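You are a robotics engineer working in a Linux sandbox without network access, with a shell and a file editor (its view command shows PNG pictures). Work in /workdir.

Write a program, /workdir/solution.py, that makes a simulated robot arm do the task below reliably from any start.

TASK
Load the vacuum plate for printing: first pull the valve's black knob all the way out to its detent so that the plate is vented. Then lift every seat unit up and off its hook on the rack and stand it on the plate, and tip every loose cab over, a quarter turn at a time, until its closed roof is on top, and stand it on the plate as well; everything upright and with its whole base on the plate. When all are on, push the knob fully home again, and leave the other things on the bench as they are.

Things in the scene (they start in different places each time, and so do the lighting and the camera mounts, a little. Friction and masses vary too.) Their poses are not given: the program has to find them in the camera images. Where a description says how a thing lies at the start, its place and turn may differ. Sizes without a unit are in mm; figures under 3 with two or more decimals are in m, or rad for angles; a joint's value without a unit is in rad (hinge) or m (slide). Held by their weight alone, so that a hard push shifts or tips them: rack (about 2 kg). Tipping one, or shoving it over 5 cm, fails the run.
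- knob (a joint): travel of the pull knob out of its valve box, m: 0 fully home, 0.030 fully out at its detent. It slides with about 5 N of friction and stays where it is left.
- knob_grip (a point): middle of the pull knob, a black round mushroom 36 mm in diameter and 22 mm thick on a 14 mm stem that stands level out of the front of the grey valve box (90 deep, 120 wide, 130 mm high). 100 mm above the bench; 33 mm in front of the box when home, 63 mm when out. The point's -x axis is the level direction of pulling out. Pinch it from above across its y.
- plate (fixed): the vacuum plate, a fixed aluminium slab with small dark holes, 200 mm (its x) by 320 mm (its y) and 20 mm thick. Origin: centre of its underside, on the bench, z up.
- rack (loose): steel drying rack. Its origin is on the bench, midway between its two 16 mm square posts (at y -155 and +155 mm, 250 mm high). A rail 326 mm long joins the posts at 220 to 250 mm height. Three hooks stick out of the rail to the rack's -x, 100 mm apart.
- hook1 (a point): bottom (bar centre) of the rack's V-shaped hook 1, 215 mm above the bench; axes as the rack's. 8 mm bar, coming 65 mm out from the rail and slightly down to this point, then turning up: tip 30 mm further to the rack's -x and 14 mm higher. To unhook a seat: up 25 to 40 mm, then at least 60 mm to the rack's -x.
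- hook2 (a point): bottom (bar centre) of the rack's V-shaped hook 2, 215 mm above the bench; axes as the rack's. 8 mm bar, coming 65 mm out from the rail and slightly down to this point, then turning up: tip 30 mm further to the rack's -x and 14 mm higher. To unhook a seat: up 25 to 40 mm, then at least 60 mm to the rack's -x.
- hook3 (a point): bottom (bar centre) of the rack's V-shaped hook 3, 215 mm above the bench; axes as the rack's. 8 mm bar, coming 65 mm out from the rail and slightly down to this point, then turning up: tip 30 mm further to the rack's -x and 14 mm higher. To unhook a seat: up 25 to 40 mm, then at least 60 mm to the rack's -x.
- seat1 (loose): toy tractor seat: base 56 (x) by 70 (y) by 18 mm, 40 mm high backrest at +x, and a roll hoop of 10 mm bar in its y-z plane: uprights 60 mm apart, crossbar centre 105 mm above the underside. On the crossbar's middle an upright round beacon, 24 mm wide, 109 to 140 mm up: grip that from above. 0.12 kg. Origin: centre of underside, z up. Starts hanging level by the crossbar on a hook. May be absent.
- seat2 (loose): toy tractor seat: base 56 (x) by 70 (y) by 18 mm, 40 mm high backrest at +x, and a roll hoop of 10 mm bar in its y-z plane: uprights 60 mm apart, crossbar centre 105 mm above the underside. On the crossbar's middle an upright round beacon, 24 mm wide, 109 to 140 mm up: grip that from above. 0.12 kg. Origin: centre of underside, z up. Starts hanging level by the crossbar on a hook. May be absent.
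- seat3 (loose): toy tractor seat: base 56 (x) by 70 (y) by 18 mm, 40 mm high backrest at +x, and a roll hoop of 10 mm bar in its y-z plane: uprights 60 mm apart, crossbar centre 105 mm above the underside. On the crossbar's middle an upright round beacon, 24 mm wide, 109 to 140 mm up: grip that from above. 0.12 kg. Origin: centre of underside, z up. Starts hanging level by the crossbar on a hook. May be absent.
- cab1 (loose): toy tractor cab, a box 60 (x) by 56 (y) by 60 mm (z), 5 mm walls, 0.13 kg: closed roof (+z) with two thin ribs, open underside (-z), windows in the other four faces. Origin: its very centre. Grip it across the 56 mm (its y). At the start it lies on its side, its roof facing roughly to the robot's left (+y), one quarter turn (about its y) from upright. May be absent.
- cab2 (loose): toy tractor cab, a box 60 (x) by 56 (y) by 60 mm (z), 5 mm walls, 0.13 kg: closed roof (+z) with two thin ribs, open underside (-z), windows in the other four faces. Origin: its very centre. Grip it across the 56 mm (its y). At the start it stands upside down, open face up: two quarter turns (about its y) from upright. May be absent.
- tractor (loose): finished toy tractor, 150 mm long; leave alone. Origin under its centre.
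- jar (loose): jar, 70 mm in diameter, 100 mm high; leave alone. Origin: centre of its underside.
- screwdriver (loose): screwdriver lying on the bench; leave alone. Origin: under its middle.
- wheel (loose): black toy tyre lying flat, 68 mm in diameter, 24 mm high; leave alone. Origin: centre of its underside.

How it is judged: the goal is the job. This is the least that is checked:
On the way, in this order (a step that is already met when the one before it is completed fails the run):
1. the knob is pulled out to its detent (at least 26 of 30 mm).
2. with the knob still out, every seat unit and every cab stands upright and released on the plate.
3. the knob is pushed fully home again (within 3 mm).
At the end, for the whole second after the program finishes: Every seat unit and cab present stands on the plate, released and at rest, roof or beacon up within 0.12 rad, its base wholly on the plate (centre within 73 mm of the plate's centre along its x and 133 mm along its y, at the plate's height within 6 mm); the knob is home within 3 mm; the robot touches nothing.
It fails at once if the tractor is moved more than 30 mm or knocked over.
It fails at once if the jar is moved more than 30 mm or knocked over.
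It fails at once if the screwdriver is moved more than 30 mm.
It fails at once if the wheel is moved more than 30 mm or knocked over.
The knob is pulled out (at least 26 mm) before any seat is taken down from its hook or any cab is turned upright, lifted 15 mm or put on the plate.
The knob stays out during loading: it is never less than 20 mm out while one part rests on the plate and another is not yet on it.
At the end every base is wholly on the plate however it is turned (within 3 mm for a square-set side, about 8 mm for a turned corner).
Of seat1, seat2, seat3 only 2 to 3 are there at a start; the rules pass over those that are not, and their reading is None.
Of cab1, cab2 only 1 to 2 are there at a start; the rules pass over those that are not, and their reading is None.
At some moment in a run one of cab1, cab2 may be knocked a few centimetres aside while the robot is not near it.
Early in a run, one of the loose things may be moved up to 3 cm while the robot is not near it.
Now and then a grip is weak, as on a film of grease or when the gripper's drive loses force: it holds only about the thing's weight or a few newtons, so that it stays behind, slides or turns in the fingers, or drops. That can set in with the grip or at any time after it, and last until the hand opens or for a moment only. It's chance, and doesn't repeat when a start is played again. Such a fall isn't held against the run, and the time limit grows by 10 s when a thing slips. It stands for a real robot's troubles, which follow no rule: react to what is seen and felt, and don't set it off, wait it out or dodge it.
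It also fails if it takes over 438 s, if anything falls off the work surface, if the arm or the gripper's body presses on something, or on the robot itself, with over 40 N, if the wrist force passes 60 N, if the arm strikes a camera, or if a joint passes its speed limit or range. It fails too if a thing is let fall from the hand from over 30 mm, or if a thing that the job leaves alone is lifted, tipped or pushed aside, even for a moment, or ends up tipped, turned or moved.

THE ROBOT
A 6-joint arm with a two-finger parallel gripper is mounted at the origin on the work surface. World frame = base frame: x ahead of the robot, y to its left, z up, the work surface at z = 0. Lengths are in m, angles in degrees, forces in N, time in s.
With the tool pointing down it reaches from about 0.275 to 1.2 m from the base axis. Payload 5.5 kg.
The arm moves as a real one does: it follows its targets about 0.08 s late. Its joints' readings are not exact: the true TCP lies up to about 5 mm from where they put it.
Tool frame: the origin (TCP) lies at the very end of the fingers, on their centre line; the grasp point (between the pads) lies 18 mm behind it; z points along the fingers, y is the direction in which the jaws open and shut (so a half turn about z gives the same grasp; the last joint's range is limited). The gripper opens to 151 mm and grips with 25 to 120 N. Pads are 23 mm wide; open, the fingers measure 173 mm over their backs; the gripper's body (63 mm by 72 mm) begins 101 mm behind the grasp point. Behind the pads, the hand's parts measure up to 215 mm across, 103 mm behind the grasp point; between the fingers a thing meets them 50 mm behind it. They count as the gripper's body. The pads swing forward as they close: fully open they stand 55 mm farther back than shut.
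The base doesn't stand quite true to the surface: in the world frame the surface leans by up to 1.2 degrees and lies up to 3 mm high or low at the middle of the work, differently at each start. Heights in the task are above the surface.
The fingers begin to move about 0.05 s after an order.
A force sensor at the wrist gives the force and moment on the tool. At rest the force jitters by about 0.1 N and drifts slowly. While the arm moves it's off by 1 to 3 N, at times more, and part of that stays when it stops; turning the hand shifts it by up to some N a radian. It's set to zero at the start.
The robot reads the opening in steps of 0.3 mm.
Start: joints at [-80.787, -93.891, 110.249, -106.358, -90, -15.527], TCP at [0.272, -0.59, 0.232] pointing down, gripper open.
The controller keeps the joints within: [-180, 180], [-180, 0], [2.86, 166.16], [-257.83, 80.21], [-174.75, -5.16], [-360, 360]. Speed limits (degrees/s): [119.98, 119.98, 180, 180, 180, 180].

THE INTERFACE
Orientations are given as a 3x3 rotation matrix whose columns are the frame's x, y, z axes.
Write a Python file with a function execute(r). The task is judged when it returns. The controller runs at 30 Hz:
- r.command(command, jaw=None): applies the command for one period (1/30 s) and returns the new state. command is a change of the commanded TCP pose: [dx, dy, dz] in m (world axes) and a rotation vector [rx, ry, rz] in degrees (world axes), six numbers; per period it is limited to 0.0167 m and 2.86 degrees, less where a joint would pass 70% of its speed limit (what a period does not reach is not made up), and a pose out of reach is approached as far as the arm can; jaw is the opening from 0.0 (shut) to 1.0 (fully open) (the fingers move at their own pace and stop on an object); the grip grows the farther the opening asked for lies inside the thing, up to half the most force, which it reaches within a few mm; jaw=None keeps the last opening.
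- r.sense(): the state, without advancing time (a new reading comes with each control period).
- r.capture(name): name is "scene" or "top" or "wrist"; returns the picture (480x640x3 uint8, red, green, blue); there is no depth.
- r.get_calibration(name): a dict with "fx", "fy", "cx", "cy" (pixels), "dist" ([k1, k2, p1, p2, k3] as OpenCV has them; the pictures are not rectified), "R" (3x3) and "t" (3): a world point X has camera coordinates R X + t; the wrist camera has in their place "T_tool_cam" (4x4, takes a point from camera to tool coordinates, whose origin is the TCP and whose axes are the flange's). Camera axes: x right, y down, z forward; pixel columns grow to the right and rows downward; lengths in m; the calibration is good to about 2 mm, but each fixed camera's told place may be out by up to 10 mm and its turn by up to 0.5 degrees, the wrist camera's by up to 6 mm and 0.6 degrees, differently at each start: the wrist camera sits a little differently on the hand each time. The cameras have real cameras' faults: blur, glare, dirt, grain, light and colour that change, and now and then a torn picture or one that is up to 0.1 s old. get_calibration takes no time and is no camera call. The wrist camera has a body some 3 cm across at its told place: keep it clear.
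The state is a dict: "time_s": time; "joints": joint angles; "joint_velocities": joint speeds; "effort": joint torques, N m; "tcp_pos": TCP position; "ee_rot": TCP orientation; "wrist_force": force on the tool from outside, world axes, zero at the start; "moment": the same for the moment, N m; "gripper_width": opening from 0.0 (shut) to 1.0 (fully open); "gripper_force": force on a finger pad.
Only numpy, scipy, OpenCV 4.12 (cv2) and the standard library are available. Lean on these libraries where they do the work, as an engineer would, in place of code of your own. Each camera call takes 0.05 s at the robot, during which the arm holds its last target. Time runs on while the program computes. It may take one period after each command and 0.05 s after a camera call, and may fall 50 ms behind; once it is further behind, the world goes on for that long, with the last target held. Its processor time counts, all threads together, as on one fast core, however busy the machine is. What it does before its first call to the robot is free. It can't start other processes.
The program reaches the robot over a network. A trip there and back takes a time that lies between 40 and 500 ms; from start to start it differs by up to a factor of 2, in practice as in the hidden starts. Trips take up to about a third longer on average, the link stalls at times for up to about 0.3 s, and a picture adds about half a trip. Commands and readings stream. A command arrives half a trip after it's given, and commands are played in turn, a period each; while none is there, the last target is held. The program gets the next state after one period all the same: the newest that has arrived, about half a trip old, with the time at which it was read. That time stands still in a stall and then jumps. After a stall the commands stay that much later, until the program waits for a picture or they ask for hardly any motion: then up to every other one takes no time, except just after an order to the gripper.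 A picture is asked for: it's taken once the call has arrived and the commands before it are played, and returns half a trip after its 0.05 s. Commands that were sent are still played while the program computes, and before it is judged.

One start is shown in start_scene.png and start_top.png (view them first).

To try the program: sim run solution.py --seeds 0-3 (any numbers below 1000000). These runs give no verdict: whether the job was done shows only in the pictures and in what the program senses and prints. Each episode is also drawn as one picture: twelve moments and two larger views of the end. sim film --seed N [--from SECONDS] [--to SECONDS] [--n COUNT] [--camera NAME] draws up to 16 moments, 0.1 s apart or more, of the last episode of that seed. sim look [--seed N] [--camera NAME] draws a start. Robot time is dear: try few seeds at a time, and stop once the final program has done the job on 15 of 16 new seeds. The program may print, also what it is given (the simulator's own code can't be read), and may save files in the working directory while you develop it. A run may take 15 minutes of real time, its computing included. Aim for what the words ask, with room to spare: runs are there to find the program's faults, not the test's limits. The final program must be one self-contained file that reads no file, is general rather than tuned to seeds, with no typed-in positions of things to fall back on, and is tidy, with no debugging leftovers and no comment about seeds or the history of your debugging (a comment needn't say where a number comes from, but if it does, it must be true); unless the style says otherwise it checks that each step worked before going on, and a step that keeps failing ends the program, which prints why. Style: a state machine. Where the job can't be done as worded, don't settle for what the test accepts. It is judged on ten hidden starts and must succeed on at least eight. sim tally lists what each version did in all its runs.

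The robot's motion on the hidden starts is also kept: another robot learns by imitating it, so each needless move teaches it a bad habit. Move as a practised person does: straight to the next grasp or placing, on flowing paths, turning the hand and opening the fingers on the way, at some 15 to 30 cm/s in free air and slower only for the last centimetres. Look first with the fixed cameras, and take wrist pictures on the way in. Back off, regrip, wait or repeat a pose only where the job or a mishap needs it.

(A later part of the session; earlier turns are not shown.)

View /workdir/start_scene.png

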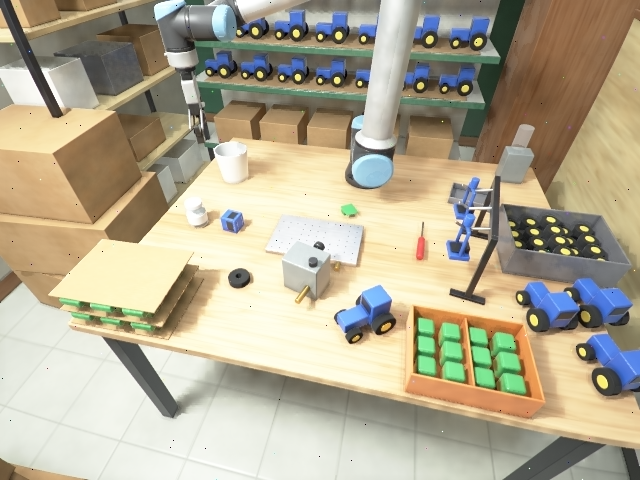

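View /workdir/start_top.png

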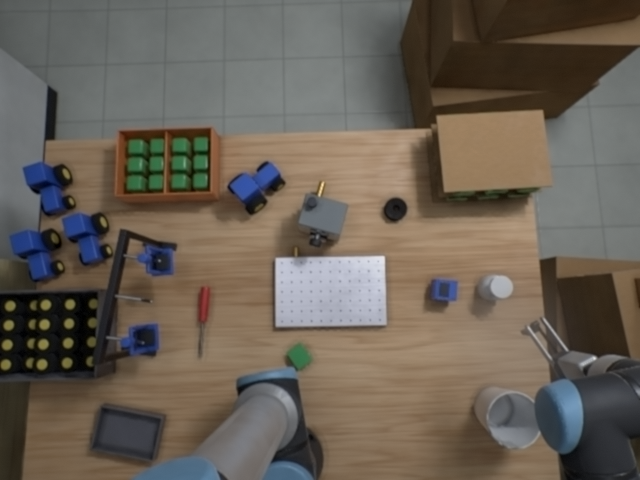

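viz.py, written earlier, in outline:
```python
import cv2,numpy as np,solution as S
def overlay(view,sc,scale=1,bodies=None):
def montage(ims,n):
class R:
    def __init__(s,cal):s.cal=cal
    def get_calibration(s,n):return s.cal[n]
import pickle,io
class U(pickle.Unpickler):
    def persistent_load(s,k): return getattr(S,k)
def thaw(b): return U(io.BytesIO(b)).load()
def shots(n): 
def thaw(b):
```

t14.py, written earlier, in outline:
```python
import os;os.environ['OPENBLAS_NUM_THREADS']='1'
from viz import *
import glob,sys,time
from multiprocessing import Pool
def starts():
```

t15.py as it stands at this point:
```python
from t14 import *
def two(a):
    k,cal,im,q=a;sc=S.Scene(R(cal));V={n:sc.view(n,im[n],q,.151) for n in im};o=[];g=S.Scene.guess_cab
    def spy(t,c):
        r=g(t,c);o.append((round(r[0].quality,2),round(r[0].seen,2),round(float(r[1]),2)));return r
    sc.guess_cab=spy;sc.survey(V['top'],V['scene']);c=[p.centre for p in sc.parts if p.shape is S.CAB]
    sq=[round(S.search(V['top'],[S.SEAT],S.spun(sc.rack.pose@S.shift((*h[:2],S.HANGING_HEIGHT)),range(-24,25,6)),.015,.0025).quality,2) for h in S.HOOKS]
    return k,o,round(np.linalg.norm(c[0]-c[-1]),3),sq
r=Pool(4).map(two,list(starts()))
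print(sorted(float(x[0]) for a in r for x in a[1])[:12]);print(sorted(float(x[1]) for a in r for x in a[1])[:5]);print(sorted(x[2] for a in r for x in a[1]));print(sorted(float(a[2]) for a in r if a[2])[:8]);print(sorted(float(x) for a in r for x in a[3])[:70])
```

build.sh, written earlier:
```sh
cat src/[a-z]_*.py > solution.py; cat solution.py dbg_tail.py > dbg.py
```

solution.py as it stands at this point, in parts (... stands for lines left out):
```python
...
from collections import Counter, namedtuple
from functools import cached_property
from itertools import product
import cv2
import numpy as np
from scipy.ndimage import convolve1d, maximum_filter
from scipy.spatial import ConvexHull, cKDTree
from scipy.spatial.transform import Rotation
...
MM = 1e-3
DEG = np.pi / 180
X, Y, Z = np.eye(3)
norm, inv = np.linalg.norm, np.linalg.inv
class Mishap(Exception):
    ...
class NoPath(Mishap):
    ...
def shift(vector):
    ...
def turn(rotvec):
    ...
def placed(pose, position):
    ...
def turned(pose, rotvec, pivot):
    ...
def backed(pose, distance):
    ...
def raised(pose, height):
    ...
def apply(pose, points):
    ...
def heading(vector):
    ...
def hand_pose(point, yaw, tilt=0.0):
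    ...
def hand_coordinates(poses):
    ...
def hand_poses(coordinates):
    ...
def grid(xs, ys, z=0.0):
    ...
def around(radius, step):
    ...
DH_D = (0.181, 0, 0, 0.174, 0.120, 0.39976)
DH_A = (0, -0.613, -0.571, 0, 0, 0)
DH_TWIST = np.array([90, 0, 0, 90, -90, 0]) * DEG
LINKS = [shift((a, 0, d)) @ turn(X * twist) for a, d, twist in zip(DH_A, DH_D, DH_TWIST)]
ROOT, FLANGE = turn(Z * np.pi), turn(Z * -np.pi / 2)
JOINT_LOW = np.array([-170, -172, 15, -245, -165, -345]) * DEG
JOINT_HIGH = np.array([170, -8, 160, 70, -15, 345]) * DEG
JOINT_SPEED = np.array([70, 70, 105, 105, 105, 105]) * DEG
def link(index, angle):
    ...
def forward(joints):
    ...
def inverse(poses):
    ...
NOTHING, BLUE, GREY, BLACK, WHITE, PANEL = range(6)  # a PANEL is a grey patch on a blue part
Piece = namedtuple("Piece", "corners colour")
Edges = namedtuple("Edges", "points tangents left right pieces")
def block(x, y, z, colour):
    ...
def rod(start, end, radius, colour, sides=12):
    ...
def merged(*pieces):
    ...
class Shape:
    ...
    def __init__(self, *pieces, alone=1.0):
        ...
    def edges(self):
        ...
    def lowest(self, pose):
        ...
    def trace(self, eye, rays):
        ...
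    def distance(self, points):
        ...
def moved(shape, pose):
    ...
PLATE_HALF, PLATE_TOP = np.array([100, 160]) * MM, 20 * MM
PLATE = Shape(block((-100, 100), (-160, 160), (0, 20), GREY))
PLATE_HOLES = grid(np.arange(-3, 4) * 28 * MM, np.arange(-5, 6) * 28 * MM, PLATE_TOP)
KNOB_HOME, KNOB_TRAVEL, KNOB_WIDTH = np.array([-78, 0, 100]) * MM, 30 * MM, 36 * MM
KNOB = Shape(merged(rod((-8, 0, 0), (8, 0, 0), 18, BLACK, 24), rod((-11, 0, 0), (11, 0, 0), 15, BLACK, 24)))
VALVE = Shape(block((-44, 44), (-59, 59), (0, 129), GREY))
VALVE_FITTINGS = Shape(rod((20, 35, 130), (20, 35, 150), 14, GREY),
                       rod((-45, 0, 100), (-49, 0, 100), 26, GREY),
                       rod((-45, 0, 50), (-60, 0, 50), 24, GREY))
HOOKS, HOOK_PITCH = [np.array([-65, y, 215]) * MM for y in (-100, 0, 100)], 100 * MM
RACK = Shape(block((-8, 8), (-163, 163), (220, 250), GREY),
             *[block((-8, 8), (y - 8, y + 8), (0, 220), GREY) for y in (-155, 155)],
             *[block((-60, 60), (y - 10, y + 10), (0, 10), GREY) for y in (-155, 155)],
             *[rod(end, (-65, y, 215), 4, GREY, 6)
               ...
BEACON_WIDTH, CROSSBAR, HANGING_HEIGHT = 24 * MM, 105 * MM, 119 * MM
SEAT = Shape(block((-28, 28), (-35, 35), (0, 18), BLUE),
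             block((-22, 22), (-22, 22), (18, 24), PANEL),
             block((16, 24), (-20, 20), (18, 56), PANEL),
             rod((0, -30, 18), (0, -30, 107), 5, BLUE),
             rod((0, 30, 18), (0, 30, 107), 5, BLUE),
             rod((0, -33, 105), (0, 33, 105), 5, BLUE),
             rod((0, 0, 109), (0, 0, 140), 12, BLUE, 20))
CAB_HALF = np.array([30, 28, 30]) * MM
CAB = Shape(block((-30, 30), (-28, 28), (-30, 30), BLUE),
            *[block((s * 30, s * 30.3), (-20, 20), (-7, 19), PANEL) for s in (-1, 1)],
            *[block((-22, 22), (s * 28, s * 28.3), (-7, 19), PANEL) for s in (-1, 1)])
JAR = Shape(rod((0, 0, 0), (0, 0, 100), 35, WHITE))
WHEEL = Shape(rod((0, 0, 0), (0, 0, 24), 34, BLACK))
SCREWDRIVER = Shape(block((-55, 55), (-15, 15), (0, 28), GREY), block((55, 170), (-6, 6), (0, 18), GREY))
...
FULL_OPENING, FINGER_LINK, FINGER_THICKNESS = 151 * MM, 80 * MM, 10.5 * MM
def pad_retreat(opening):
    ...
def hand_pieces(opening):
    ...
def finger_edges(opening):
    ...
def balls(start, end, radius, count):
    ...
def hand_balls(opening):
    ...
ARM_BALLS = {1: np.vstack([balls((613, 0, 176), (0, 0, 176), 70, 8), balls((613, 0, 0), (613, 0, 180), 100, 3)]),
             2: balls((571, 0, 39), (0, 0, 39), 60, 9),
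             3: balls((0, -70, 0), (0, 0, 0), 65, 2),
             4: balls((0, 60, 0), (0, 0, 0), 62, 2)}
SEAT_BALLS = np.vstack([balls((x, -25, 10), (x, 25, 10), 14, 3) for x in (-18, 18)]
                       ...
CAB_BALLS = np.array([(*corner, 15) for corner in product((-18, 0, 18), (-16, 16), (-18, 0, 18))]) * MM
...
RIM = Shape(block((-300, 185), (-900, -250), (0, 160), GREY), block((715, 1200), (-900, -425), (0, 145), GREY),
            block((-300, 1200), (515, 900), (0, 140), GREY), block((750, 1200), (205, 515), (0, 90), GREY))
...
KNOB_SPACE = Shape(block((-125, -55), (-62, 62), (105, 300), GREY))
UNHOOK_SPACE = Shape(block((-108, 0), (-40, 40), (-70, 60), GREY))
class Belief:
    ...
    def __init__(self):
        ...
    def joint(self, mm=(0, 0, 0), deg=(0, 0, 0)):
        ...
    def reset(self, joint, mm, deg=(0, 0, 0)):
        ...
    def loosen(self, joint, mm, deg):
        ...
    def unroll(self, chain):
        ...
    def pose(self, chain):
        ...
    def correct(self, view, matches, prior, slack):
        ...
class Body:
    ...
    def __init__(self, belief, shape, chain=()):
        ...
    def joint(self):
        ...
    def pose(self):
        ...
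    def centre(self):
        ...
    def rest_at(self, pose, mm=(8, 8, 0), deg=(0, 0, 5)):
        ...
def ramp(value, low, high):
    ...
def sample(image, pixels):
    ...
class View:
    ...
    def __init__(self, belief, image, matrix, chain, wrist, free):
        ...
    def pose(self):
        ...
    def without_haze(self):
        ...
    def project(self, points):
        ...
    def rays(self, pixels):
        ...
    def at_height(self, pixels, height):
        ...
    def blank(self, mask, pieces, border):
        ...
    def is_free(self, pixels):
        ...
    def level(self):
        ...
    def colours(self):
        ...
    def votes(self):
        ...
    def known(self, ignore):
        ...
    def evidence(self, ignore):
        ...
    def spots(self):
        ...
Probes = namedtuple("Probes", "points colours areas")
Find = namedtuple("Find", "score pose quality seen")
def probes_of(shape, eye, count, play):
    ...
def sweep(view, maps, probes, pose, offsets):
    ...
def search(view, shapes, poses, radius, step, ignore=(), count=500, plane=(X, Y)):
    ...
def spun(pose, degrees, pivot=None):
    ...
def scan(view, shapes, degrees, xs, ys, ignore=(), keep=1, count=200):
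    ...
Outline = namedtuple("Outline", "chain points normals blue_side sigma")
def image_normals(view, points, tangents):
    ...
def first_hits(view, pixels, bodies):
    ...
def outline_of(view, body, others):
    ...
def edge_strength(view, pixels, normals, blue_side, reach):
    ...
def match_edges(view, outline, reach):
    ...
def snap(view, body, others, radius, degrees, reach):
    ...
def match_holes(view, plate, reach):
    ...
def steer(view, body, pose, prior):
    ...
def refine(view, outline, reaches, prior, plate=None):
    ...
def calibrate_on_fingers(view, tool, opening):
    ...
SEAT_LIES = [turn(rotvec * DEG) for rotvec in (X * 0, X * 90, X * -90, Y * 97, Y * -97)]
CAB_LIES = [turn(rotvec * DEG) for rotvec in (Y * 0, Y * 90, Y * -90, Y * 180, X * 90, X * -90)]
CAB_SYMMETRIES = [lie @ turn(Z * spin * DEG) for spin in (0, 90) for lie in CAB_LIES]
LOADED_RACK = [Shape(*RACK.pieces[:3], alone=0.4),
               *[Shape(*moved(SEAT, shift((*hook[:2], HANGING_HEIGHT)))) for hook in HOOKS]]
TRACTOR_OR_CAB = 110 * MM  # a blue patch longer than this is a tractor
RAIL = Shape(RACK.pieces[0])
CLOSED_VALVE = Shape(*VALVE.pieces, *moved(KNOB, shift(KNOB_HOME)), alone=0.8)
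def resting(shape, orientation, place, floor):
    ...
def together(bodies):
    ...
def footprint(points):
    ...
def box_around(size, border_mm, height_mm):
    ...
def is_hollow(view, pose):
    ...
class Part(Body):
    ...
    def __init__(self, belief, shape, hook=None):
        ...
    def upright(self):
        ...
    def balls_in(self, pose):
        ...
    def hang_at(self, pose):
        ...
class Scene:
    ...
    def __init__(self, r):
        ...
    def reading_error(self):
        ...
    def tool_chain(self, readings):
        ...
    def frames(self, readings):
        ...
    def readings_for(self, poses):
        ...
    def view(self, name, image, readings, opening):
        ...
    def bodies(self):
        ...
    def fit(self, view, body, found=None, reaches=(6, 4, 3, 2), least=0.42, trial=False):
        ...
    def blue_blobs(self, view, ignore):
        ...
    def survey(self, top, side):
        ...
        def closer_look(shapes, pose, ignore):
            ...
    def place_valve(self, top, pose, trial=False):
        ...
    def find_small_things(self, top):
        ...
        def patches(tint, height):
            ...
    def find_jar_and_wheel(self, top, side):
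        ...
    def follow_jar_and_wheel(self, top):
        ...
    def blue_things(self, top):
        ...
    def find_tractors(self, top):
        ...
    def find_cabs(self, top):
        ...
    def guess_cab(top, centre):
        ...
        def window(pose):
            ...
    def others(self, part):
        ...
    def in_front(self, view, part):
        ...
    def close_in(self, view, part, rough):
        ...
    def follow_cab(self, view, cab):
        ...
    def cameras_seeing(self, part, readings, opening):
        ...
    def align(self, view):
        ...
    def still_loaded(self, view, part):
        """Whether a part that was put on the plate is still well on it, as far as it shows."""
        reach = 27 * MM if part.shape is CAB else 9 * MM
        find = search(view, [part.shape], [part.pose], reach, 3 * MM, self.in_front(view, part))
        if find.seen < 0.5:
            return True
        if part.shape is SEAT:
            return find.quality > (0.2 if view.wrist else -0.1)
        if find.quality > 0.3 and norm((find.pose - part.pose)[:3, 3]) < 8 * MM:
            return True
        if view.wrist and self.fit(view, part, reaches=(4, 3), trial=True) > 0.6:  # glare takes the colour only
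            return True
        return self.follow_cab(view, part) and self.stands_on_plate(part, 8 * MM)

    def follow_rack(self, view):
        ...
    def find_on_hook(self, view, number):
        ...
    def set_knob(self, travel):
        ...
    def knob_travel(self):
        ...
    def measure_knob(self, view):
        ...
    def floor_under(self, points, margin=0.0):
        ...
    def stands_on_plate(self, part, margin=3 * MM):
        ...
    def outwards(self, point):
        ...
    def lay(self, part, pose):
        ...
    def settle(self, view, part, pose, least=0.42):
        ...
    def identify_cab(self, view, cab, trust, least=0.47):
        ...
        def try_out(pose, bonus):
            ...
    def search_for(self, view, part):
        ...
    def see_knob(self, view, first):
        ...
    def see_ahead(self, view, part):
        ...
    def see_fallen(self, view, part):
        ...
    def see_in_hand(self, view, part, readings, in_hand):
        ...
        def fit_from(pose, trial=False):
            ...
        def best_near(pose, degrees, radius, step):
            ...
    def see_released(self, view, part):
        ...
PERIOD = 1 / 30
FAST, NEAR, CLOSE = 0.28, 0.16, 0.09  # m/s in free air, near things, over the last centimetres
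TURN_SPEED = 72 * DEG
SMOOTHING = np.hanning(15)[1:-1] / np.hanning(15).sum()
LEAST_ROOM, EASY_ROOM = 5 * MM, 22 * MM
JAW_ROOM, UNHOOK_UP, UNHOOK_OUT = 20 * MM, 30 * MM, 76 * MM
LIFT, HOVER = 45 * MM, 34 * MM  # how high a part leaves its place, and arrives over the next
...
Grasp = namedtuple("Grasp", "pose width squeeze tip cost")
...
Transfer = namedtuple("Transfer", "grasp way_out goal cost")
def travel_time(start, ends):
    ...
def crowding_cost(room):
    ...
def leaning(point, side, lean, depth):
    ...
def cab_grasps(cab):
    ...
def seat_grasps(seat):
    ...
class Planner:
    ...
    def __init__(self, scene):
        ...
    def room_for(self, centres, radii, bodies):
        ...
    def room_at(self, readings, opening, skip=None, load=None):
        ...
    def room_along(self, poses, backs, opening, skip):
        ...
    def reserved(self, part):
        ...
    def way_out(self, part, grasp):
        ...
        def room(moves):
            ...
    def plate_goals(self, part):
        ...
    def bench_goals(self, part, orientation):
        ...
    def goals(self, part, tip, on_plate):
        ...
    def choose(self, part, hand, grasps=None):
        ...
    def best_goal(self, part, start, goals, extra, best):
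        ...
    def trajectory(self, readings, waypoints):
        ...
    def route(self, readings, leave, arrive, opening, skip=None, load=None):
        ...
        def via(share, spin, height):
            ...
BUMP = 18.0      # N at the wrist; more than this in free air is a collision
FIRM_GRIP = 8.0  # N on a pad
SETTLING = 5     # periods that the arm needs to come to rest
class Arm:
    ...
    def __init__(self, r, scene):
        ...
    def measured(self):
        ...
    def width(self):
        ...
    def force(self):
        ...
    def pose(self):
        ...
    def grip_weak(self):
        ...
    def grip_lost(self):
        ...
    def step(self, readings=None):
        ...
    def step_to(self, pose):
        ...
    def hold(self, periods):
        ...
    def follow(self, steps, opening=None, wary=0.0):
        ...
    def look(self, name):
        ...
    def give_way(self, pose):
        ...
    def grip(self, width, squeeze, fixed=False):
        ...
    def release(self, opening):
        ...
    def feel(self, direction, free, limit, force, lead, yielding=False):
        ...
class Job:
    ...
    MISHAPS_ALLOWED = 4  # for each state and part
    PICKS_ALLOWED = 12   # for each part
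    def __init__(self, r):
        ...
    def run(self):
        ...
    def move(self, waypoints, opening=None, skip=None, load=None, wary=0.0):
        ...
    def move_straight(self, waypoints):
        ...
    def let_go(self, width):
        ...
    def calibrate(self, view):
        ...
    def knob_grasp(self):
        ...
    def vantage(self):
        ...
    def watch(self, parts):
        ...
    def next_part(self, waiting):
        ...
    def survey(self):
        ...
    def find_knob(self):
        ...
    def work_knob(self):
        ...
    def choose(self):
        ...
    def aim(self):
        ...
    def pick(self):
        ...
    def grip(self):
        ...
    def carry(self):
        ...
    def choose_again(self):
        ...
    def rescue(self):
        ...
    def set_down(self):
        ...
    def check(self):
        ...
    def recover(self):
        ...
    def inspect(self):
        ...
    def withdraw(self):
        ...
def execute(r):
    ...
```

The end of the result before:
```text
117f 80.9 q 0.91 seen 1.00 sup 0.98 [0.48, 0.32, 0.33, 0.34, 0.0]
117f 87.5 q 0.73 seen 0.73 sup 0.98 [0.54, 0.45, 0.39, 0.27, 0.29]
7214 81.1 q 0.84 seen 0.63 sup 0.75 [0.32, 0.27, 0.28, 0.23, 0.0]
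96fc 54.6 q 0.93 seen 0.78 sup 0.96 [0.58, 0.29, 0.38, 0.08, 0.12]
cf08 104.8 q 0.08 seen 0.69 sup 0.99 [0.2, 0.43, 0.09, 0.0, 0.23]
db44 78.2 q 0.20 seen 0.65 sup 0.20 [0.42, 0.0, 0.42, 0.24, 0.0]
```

```bash
cd /workdir && sed -i 's/trial=True) > 0.6:  # glare/trial=True) > 0.7:  # glare/' src/d_scene.py && sh build.sh && awk 'length>120' solution.py; sim run solution.py --seeds 71-74 2>&1 | tee d/f1.txt
```

```text
seed 71: ran (27.03 s, 4.36 s of it while the program computed)
  peaks (forces smoothed over 0.04 s; joint_speed as a share of its limit): {'wrist_N': 24.8, 'joint_speed': 0.5}
  printed:
    12.0 s, aim: the seat is not where it was expected
    15.5 s, aim: the seat is not where it was expected
    18.7 s, aim: the seat is not where it was expected
    22.2 s, aim: the seat is not where it was expected
    25.6 s, aim: the seat is not where it was expected
    Stopping: aim keeps failing.
seed 72: ran (55.61 s, 3.98 s of it while the program computed)
  peaks (forces smoothed over 0.04 s; joint_speed as a share of its limit): {'wrist_N': 24.98, 'joint_speed': 0.53}
  printed:
    51.4 s, aim: the cab is not where it was expected
    53.8 s, aim: there is no room to take the cab and set it down
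    53.8 s, recover: there is no free path for the arm
    53.8 s, recover: there is no free path for the arm
    53.8 s, recover: there is no free path for the arm
    53.8 s, recover: there is no free path for the arm
    53.8 s, recover: there is no free path for the arm
    Stopping: recover keeps failing.
seed 73: ran (77.33 s, 4.51 s of it while the program computed)
  peaks (forces smoothed over 0.04 s; joint_speed as a share of its limit): {'wrist_N': 34.11, 'joint_speed': 0.58}
  printed:
    Done after 75.8 s: 4 parts stand on the plate.
seed 74: ran (60.58 s, 3.87 s of it while the program computed)
  peaks (forces smoothed over 0.04 s; joint_speed as a share of its limit): {'wrist_N': 29.78, 'joint_speed': 0.5}
  printed:
    Done after 59.1 s: 4 parts stand on the plate.
seed 71 drawn, picture: /workdir/pics/film_114_71.png
seed 72 drawn, picture: /workdir/pics/film_114_72.png
seed 73 drawn, picture: /workdir/pics/film_114_73.png
seed 74 drawn, picture: /workdir/pics/film_114_74.png
4 run
```

```bash
cd /workdir && sim run dbg.py --seeds 71-72 2>&1 | tee d/o31.txt | grep -v "drawn\|printed" | cut -c1-170
```

View /workdir/pics/film_114_72.png

```text
seed 71: ran (27.11 s, 4.47 s of it while the program computed)
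  peaks (forces smoothed over 0.04 s; joint_speed as a share of its limit): {'wrist_N': 24.85, 'joint_speed': 0.5}
    /workdir/d/run_388e.pkl
      0.0 survey     0.96 0.89 0.90 0.67 0.33 0.39 0.90
      0.9 find_knob  0.77 0.66
      4.9 work_knob  feel(free 28.5 lim 37.0)=29.3
      9.6 aim       seat
    12.1 s, aim: the seat is not where it was expected
     12.1 recover   seat
     14.4 aim       seat
    15.6 s, aim: the seat is not where it was expected
     15.6 recover   seat
     17.8 aim       seat
    18.9 s, aim: the seat is not where it was expected
     18.9 recover   seat
     21.3 aim       seat
    22.4 s, aim: the seat is not where it was expected
     22.4 recover   seat
     24.6 aim       seat
    25.6 s, aim: the seat is not where it was expected
    Stopping: aim keeps failing.
    peak 26 N
seed 72: ran (60.13 s, 4.38 s of it while the program computed)
  peaks (forces smoothed over 0.04 s; joint_speed as a share of its limit): {'wrist_N': 25.06, 'joint_speed': 0.54}
    /workdir/d/run_0fb4.pkl
      0.0 survey     0.98 0.84 0.83 0.20 0.15 0.11 0.84
      1.0 find_knob  0.82 0.65
      4.7 work_knob  feel(free 28.5 lim 37.0)=29.6
      9.6 aim       seat 0.80
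    15.9 s, carry: the grip went weak
     15.9 rescue    seat
     16.4 set_down  seat 0.53 0.61 0.53 feel(free 9.1 lim 10.6)=5.9
     17.8 check     seat 0.77
     21.7 set_down  seat 0.69 0.69 feel(free 32.5 lim 40.0)=33.6
     24.1 check     seat 0.61
     24.5 aim       seat 0.82
     31.5 set_down  seat 0.70 0.70 feel(free 32.5 lim 40.0)=34.7
     34.2 check     seat 0.70
     34.9 aim       cab 0.77 0.81 0.81
     41.9 set_down  cab 0.86 0.86 feel(free 32.5 lim 40.7)=35.4
     45.0 check     cab 0.80 0.53 0.80
     50.0 set_down  cab 0.97 0.97 feel(free 32.5 lim 41.1)=35.2
     52.9 check     cab 0.98 0.98 0.98 0.44 0.56 0.57 0.98
     53.3 aim       cab
    55.7 s, aim: the cab is not where it was expected
     55.7 recover   cab seat:True seat:True cab:True
     58.3 aim       cab
    58.3 s, aim: there is no room to take the cab and set it down
     58.3 recover   cab
    58.3 s, recover: there is no free path for the arm
     58.3 recover   cab
    58.3 s, recover: there is no free path for the arm
     58.3 recover   cab
    58.3 s, recover: there is no free path for the arm
     58.3 recover   cab
    58.3 s, recover: there is no free path for the arm
     58.3 recover   cab
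    58.3 s, recover: there is no free path for the arm
    Stopping: recover keeps failing.
    peak 26 N
2 run
```

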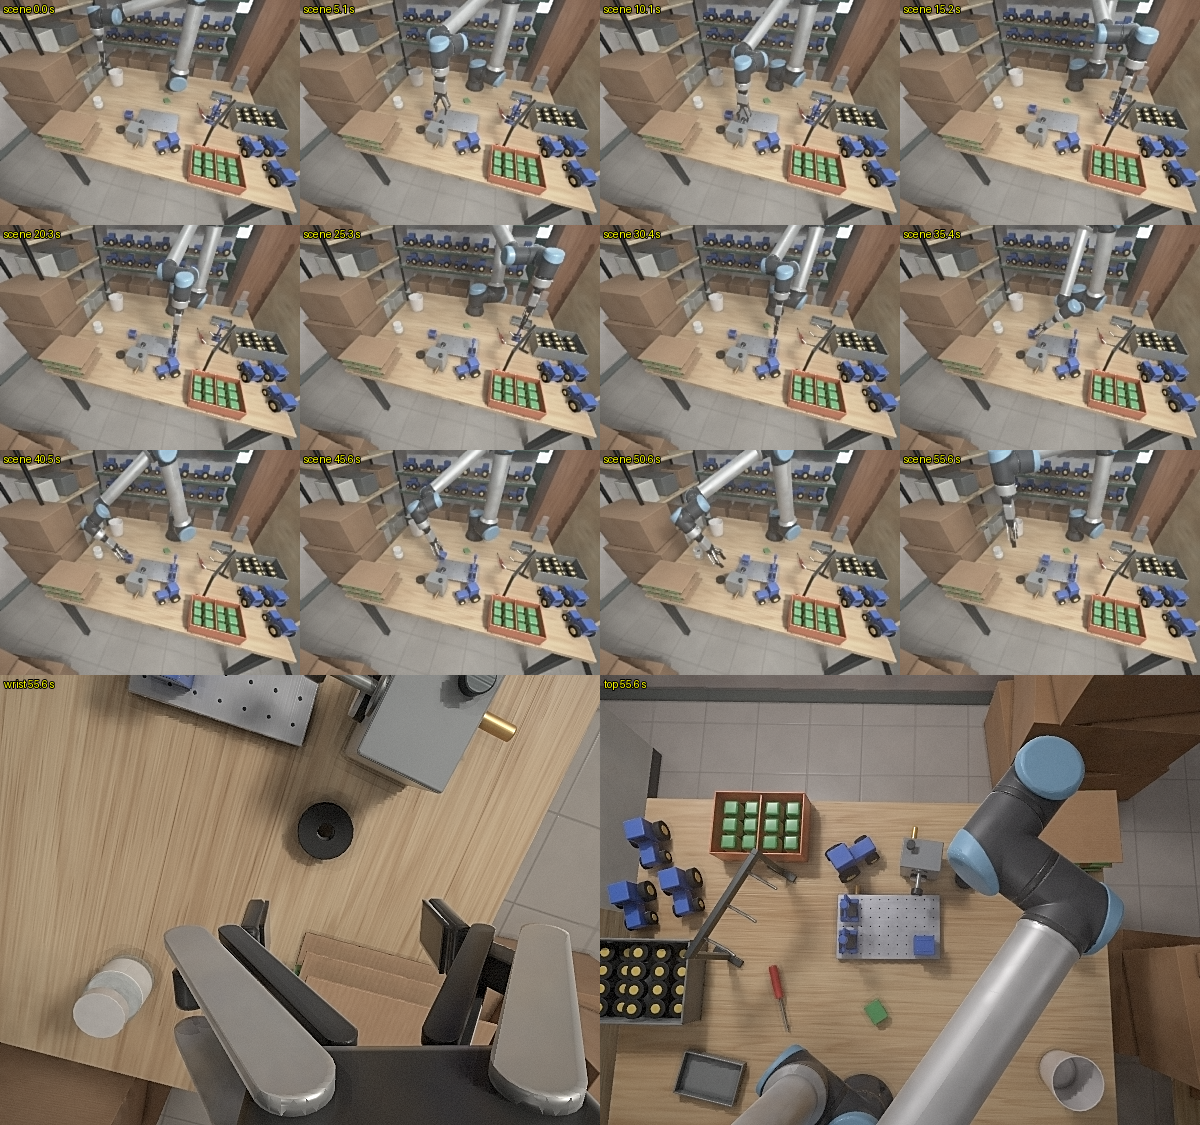

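```bash
cd /workdir && python3 - <<'E'
from viz import *
o=[]
def add(s,which='after'):
    sc,p,ih=thaw(s[which]);v=sc.view(s['cam'],s['img'],s['q'],s['w']);im=overlay(v,sc);cv2.putText(im,'%s %.1f'%(s['state'],s['t']),(10,30),0,1,(0,0,0),2);o.append(im)
    for w in ([v,v.without_haze] if s['cam']=='top' else [v]):
        c=w.colours;o.append((np.dstack([c[S.BLUE],c[S.GREY]*.6,c[S.BLACK]])*255).astype(np.uint8))
a=shots('0fb4');b=shots('388e')
for s in a: print(s['n'],s['state'],s['cam'],round(s['t'],1),end='; ')
print()
for s in b: print(s['n'],s['state'],s['cam'],round(s['t'],1),end='; ')
add(a[0]);add([s for s in a if s['state']=='choose'][-1]);add(b[0]);add(b[5]);add(b[6])
cv2.imwrite('d/y.png',montage(o,3))
E
```

View /workdir/d/y.png

```text
0 survey top 0.3; 1 survey scene 0.6; 2 survey wrist 1.0; 3 find_knob wrist 4.7; 4 choose top 9.6; 5 aim wrist 12.9; 6 set_down wrist 16.9; 7 check wrist 18.2; 8 set_down wrist 22.3; 9 check wrist 24.5; 10 aim wrist 27.2; 11 set_down wrist 32.0; 12 check wrist 34.6; 13 choose top 34.9; 14 aim wrist 37.6; 15 set_down wrist 42.5; 16 check wrist 45.4; 17 set_down wrist 50.5; 18 check wrist 53.3; 19 aim wrist 55.7; 20 recover wrist 57.7; 21 recover top 58.3; 
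0 survey top 0.2; 1 survey scene 0.6; 2 survey wrist 0.9; 3 find_knob wrist 4.9; 4 choose top 9.6; 5 aim wrist 12.1; 6 recover wrist 13.2; 7 recover top 14.0; 8 recover scene 14.4; 9 aim wrist 15.6; 10 recover wrist 16.6; 11 recover top 17.4; 12 recover scene 17.8; 13 aim wrist 18.9; 14 recover wrist 19.9; 15 recover top 20.8; 16 recover scene 21.3; 17 aim wrist 22.4; 18 recover wrist 23.4; 19 recover top 24.1; 20 recover scene 24.6; 21 aim wrist 25.6;
```

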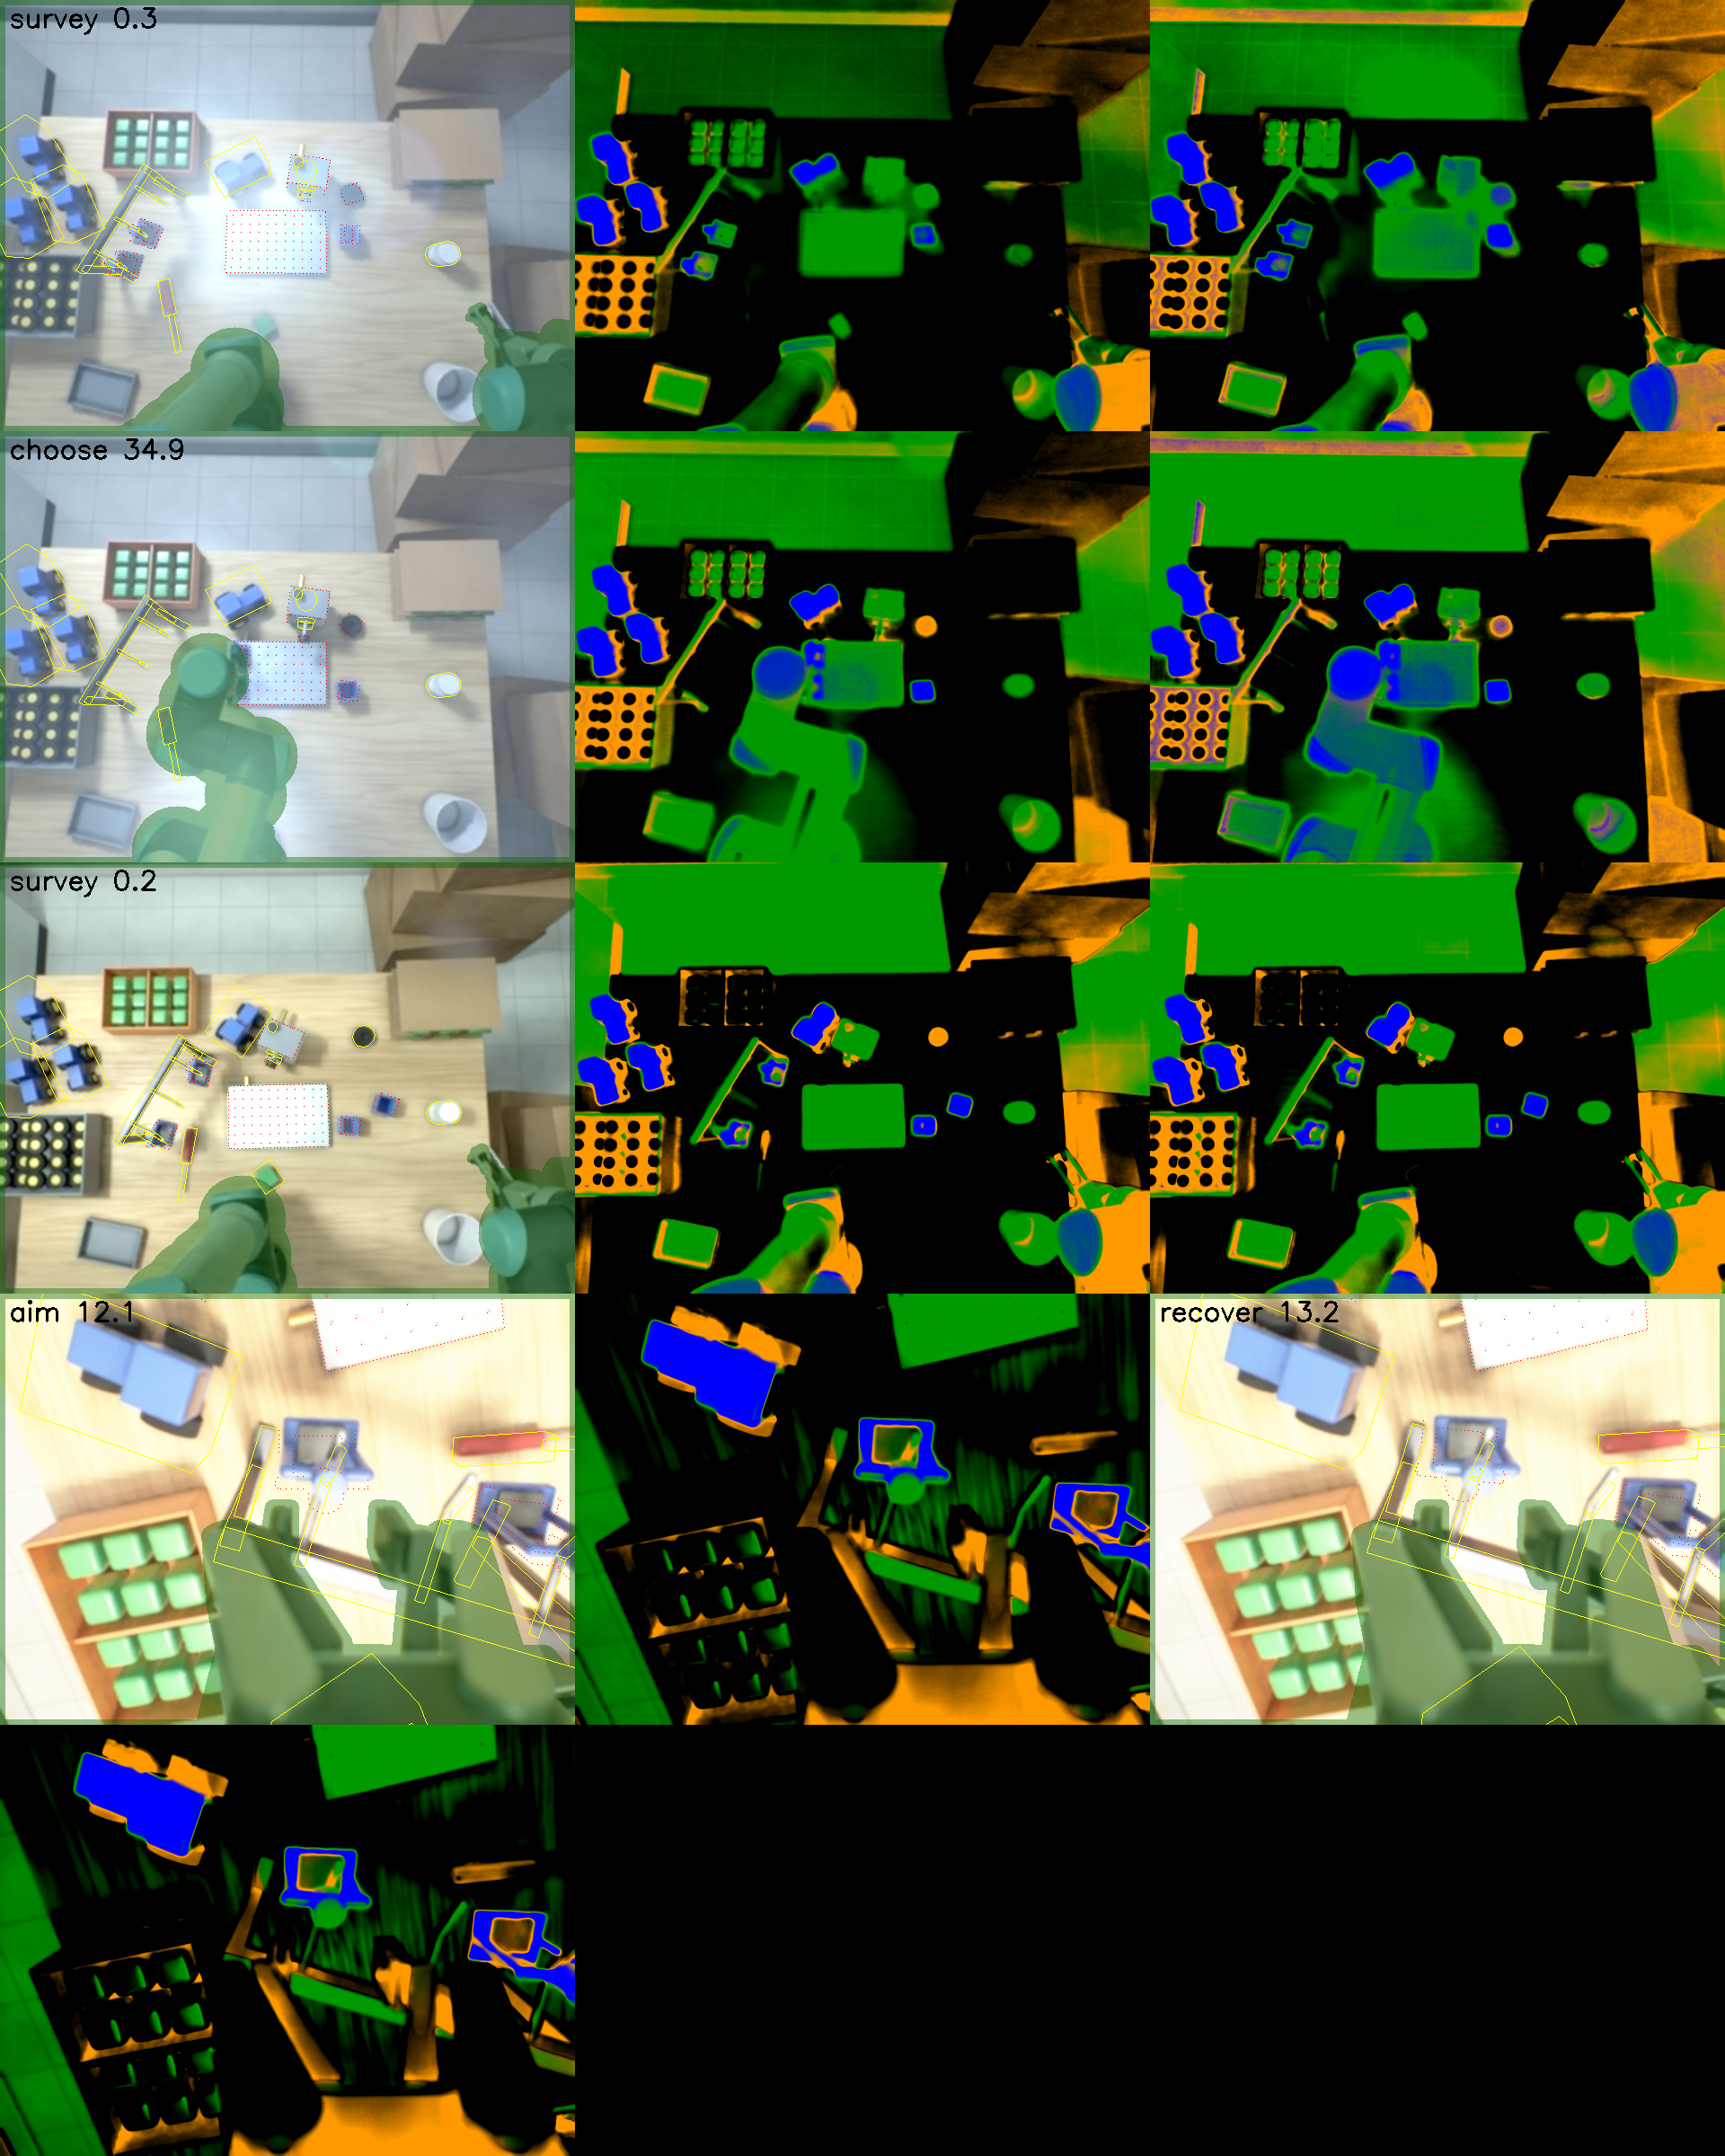

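```bash
cd /workdir && cat t3.py; timeout 900 python3 - <<'E'
from viz import *
import glob
P=[];A=[]
for f in sorted(glob.glob('d/run_*.pkl')):
  for s in shots(f[6:10]):
    if s['state']=='aim' and s['cam']=='wrist':
        sc,p,ih=thaw(s['before'])
        if p.hook is None: continue
        v=sc.view(s['cam'],s['img'],s['q'],s['w']);sc.follow_rack(v)
        for n in range(3):
            pose=sc.rack.pose@S.shift((*S.HOOKS[n][:2],S.HANGING_HEIGHT))
            if not v.is_free(v.project(S.apply(pose,S.SEAT.centre[None])))[0]: continue
            fd=S.search(v,[S.SEAT],S.spun(pose,range(-24,25,6)),.015,.0025,[x for x in sc.parts if x.hook is None])
            if fd.seen<.6: continue
            (P if any(x.hook==n for x in sc.parts) else A).append((round(float(fd.quality),2),f[6:10],round(s['t']),n==p.hook))
print(sorted(P)[:22]);print(sorted(A)[::-1][:10],len(P),len(A))
E
cat > t15.py <<'E'
from t14 import *
def two(a):
    k,cal,im,q=a;sc=S.Scene(R(cal));V={n:sc.view(n,im[n],q,.151) for n in im};o=[]
    sc.survey(V['top'],V['scene'])
    for c in sc.parts:
        if c.shape is S.CAB:
            t=S.search(V['top'],[S.CAB],[c.pose],.003,.003);h=S.search(V['top'].without_haze,[S.CAB],[c.pose],.003,.003);s=S.search(V['scene'],[S.CAB],[c.pose],.03,.005,[sc.valve])
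            o.append((*[round(float(x),2) for x in (s.quality,s.seen,t.quality,h.quality)],k))
    return o
r=sum(Pool(4).map(two,list(starts())),[]);print(sorted(r)[:14]);print(sorted(r,key=lambda x:x[2])[:8])
E
timeout 600 python3 t15.py
```

```text
import os;os.environ['OPENBLAS_NUM_THREADS']='1'
import sys,time;from viz import *
from multiprocessing import Pool
def redo(x):
    sc,part,ih=thaw(x['before']);v=sc.view(x['cam'],x['img'],x['q'],x['w']);st=x['state'];SUP.clear();t=time.time()
    if st=='find_knob':
        if x['goal']: S.calibrate_on_fingers(v,sc.tool_chain(x['q']),x['w'])
        r=sc.see_knob(v,bool(x['goal'])),round(sc.knob_travel*1000,1)
    elif st=='aim': r=sc.see_ahead(v,part)
    elif st=='set_down':
        e=sc.frames(x['q'])[5]@ih;r=sc.see_in_hand(v,part,x['q'],ih),round(1000*(part.shape.lowest(e)-part.shape.lowest(part.pose)),1),round(np.degrees(np.linalg.norm(cv2.Rodrigues(e[:3,:3].T@part.pose[:3,:3])[0])))
    elif st=='check': r=sc.see_released(v,part)
    elif st=='recover': r=sc.see_fallen(v,part)
    else: r=None
    return sc,part,v,r,time.time()-t
def one(a):
    n,x=a;sc,part,v,r,t=redo(x);old=thaw(x['after'])[1];d=''
    if part: d='d%.1f up %s'%(1000*np.linalg.norm(old.centre-part.centre),part.pose[2,:3].round(2))
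    im=overlay(v,sc,2)[140:660,400:1000].copy() if 'F' not in sys.argv else overlay(v,sc,1)
    cv2.putText(im,'%s %s %.1f'%(n,x['state'],x['t']),(8,24),0,.7,(255,255,255),2)
    return '%s %5.1f %-9s %-4s %-6s %s %s %.2fs'%(n,x['t'],x['state'],part.name if part else '',r,SUP,d,t),im
if __name__=='__main__':
    L=[(n,x) for n in sys.argv[1].split(',') for x in shots(n) if x['cam']=='wrist' and x['state']!='survey' and eval(sys.argv[2])]
    out=Pool(4).map(one,L);print('\n'.join(o[0] for o in out))
    cv2.imwrite('d/z.png',montage([o[1] for o in out[:12]],3))
[(-0.09, 'cf08', 14, False), (0.12, '388e', 26, True), (0.13, '388e', 16, True), (0.13, '388e', 19, True), (0.14, '388e', 16, False), (0.14, '388e', 22, True), (0.15, '388e', 19, False), (0.16, '388e', 26, False), (0.18, '388e', 22, False), (0.19, '388e', 12, False), (0.21, '388e', 12, True), (0.3, 'cf08', 24, False), (0.39, 'cf08', 14, False), (0.4, 'cf08', 24, True), (0.43, '0fb4', 27, True), (0.43, 'ecb1', 14, False), (0.44, 'db44', 12, False), (0.45, '027c', 13, False), (0.45, '027c', 13, False), (0.45, '0fb4', 13, True), (0.48, '6bf1', 13, False), (0.5, '027c', 22, False)]
[(-0.55, 'ecb1', 35, False), (-0.61, 'cf08', 24, False), (-0.64, '027c', 22, False), (-0.68, '7214', 33, False), (-0.7, 'db44', 33, False), (-0.7, 'db44', 22, False), (-0.7, '027c', 32, False), (-0.72, '6bf1', 15, False), (-0.72, '6bf1', 13, False), (-0.73, '7214', 23, False)] 80 35
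[(-0.5, 0.46, -0.2, 0.73, '0fb4'), (-0.46, 0.66, 0.84, 0.86, '51.0'), (-0.46, 1.0, 0.81, 0.86, '36.0'), (-0.42, 1.0, 0.88, 0.92, '51.0'), (-0.16, 1.0, 0.95, 0.96, '61.0'), (-0.04, 1.0, 0.8, 0.81, '29.0'), (-0.03, 1.0, 0.86, 0.88, '29.0'), (0.01, 1.0, 0.79, 0.84, '6bf1'), (0.2, 1.0, 0.87, 0.93, '38.0'), (0.27, 1.0, 0.95, 0.97, '21.0'), (0.28, 1.0, 0.95, 0.97, '35.0'), (0.29, 0.81, 0.96, 0.98, 'ecb1'), (0.31, 1.0, 0.86, 0.88, '0.0'), (0.31, 1.0, 0.86, 0.88, '0.1')]
[(-0.5, 0.46, -0.2, 0.73, '0fb4'), (0.64, 1.0, 0.33, 0.8, '65.0'), (0.62, 1.0, 0.38, 0.87, '65.0'), (0.44, 0.99, 0.67, 0.73, '918f'), (0.53, 1.0, 0.68, 0.8, '11.1'), (0.38, 1.0, 0.68, 0.77, '63.0'), (0.53, 1.0, 0.69, 0.81, '11.0'), (0.55, 0.99, 0.7, 0.75, '26.0')]
```

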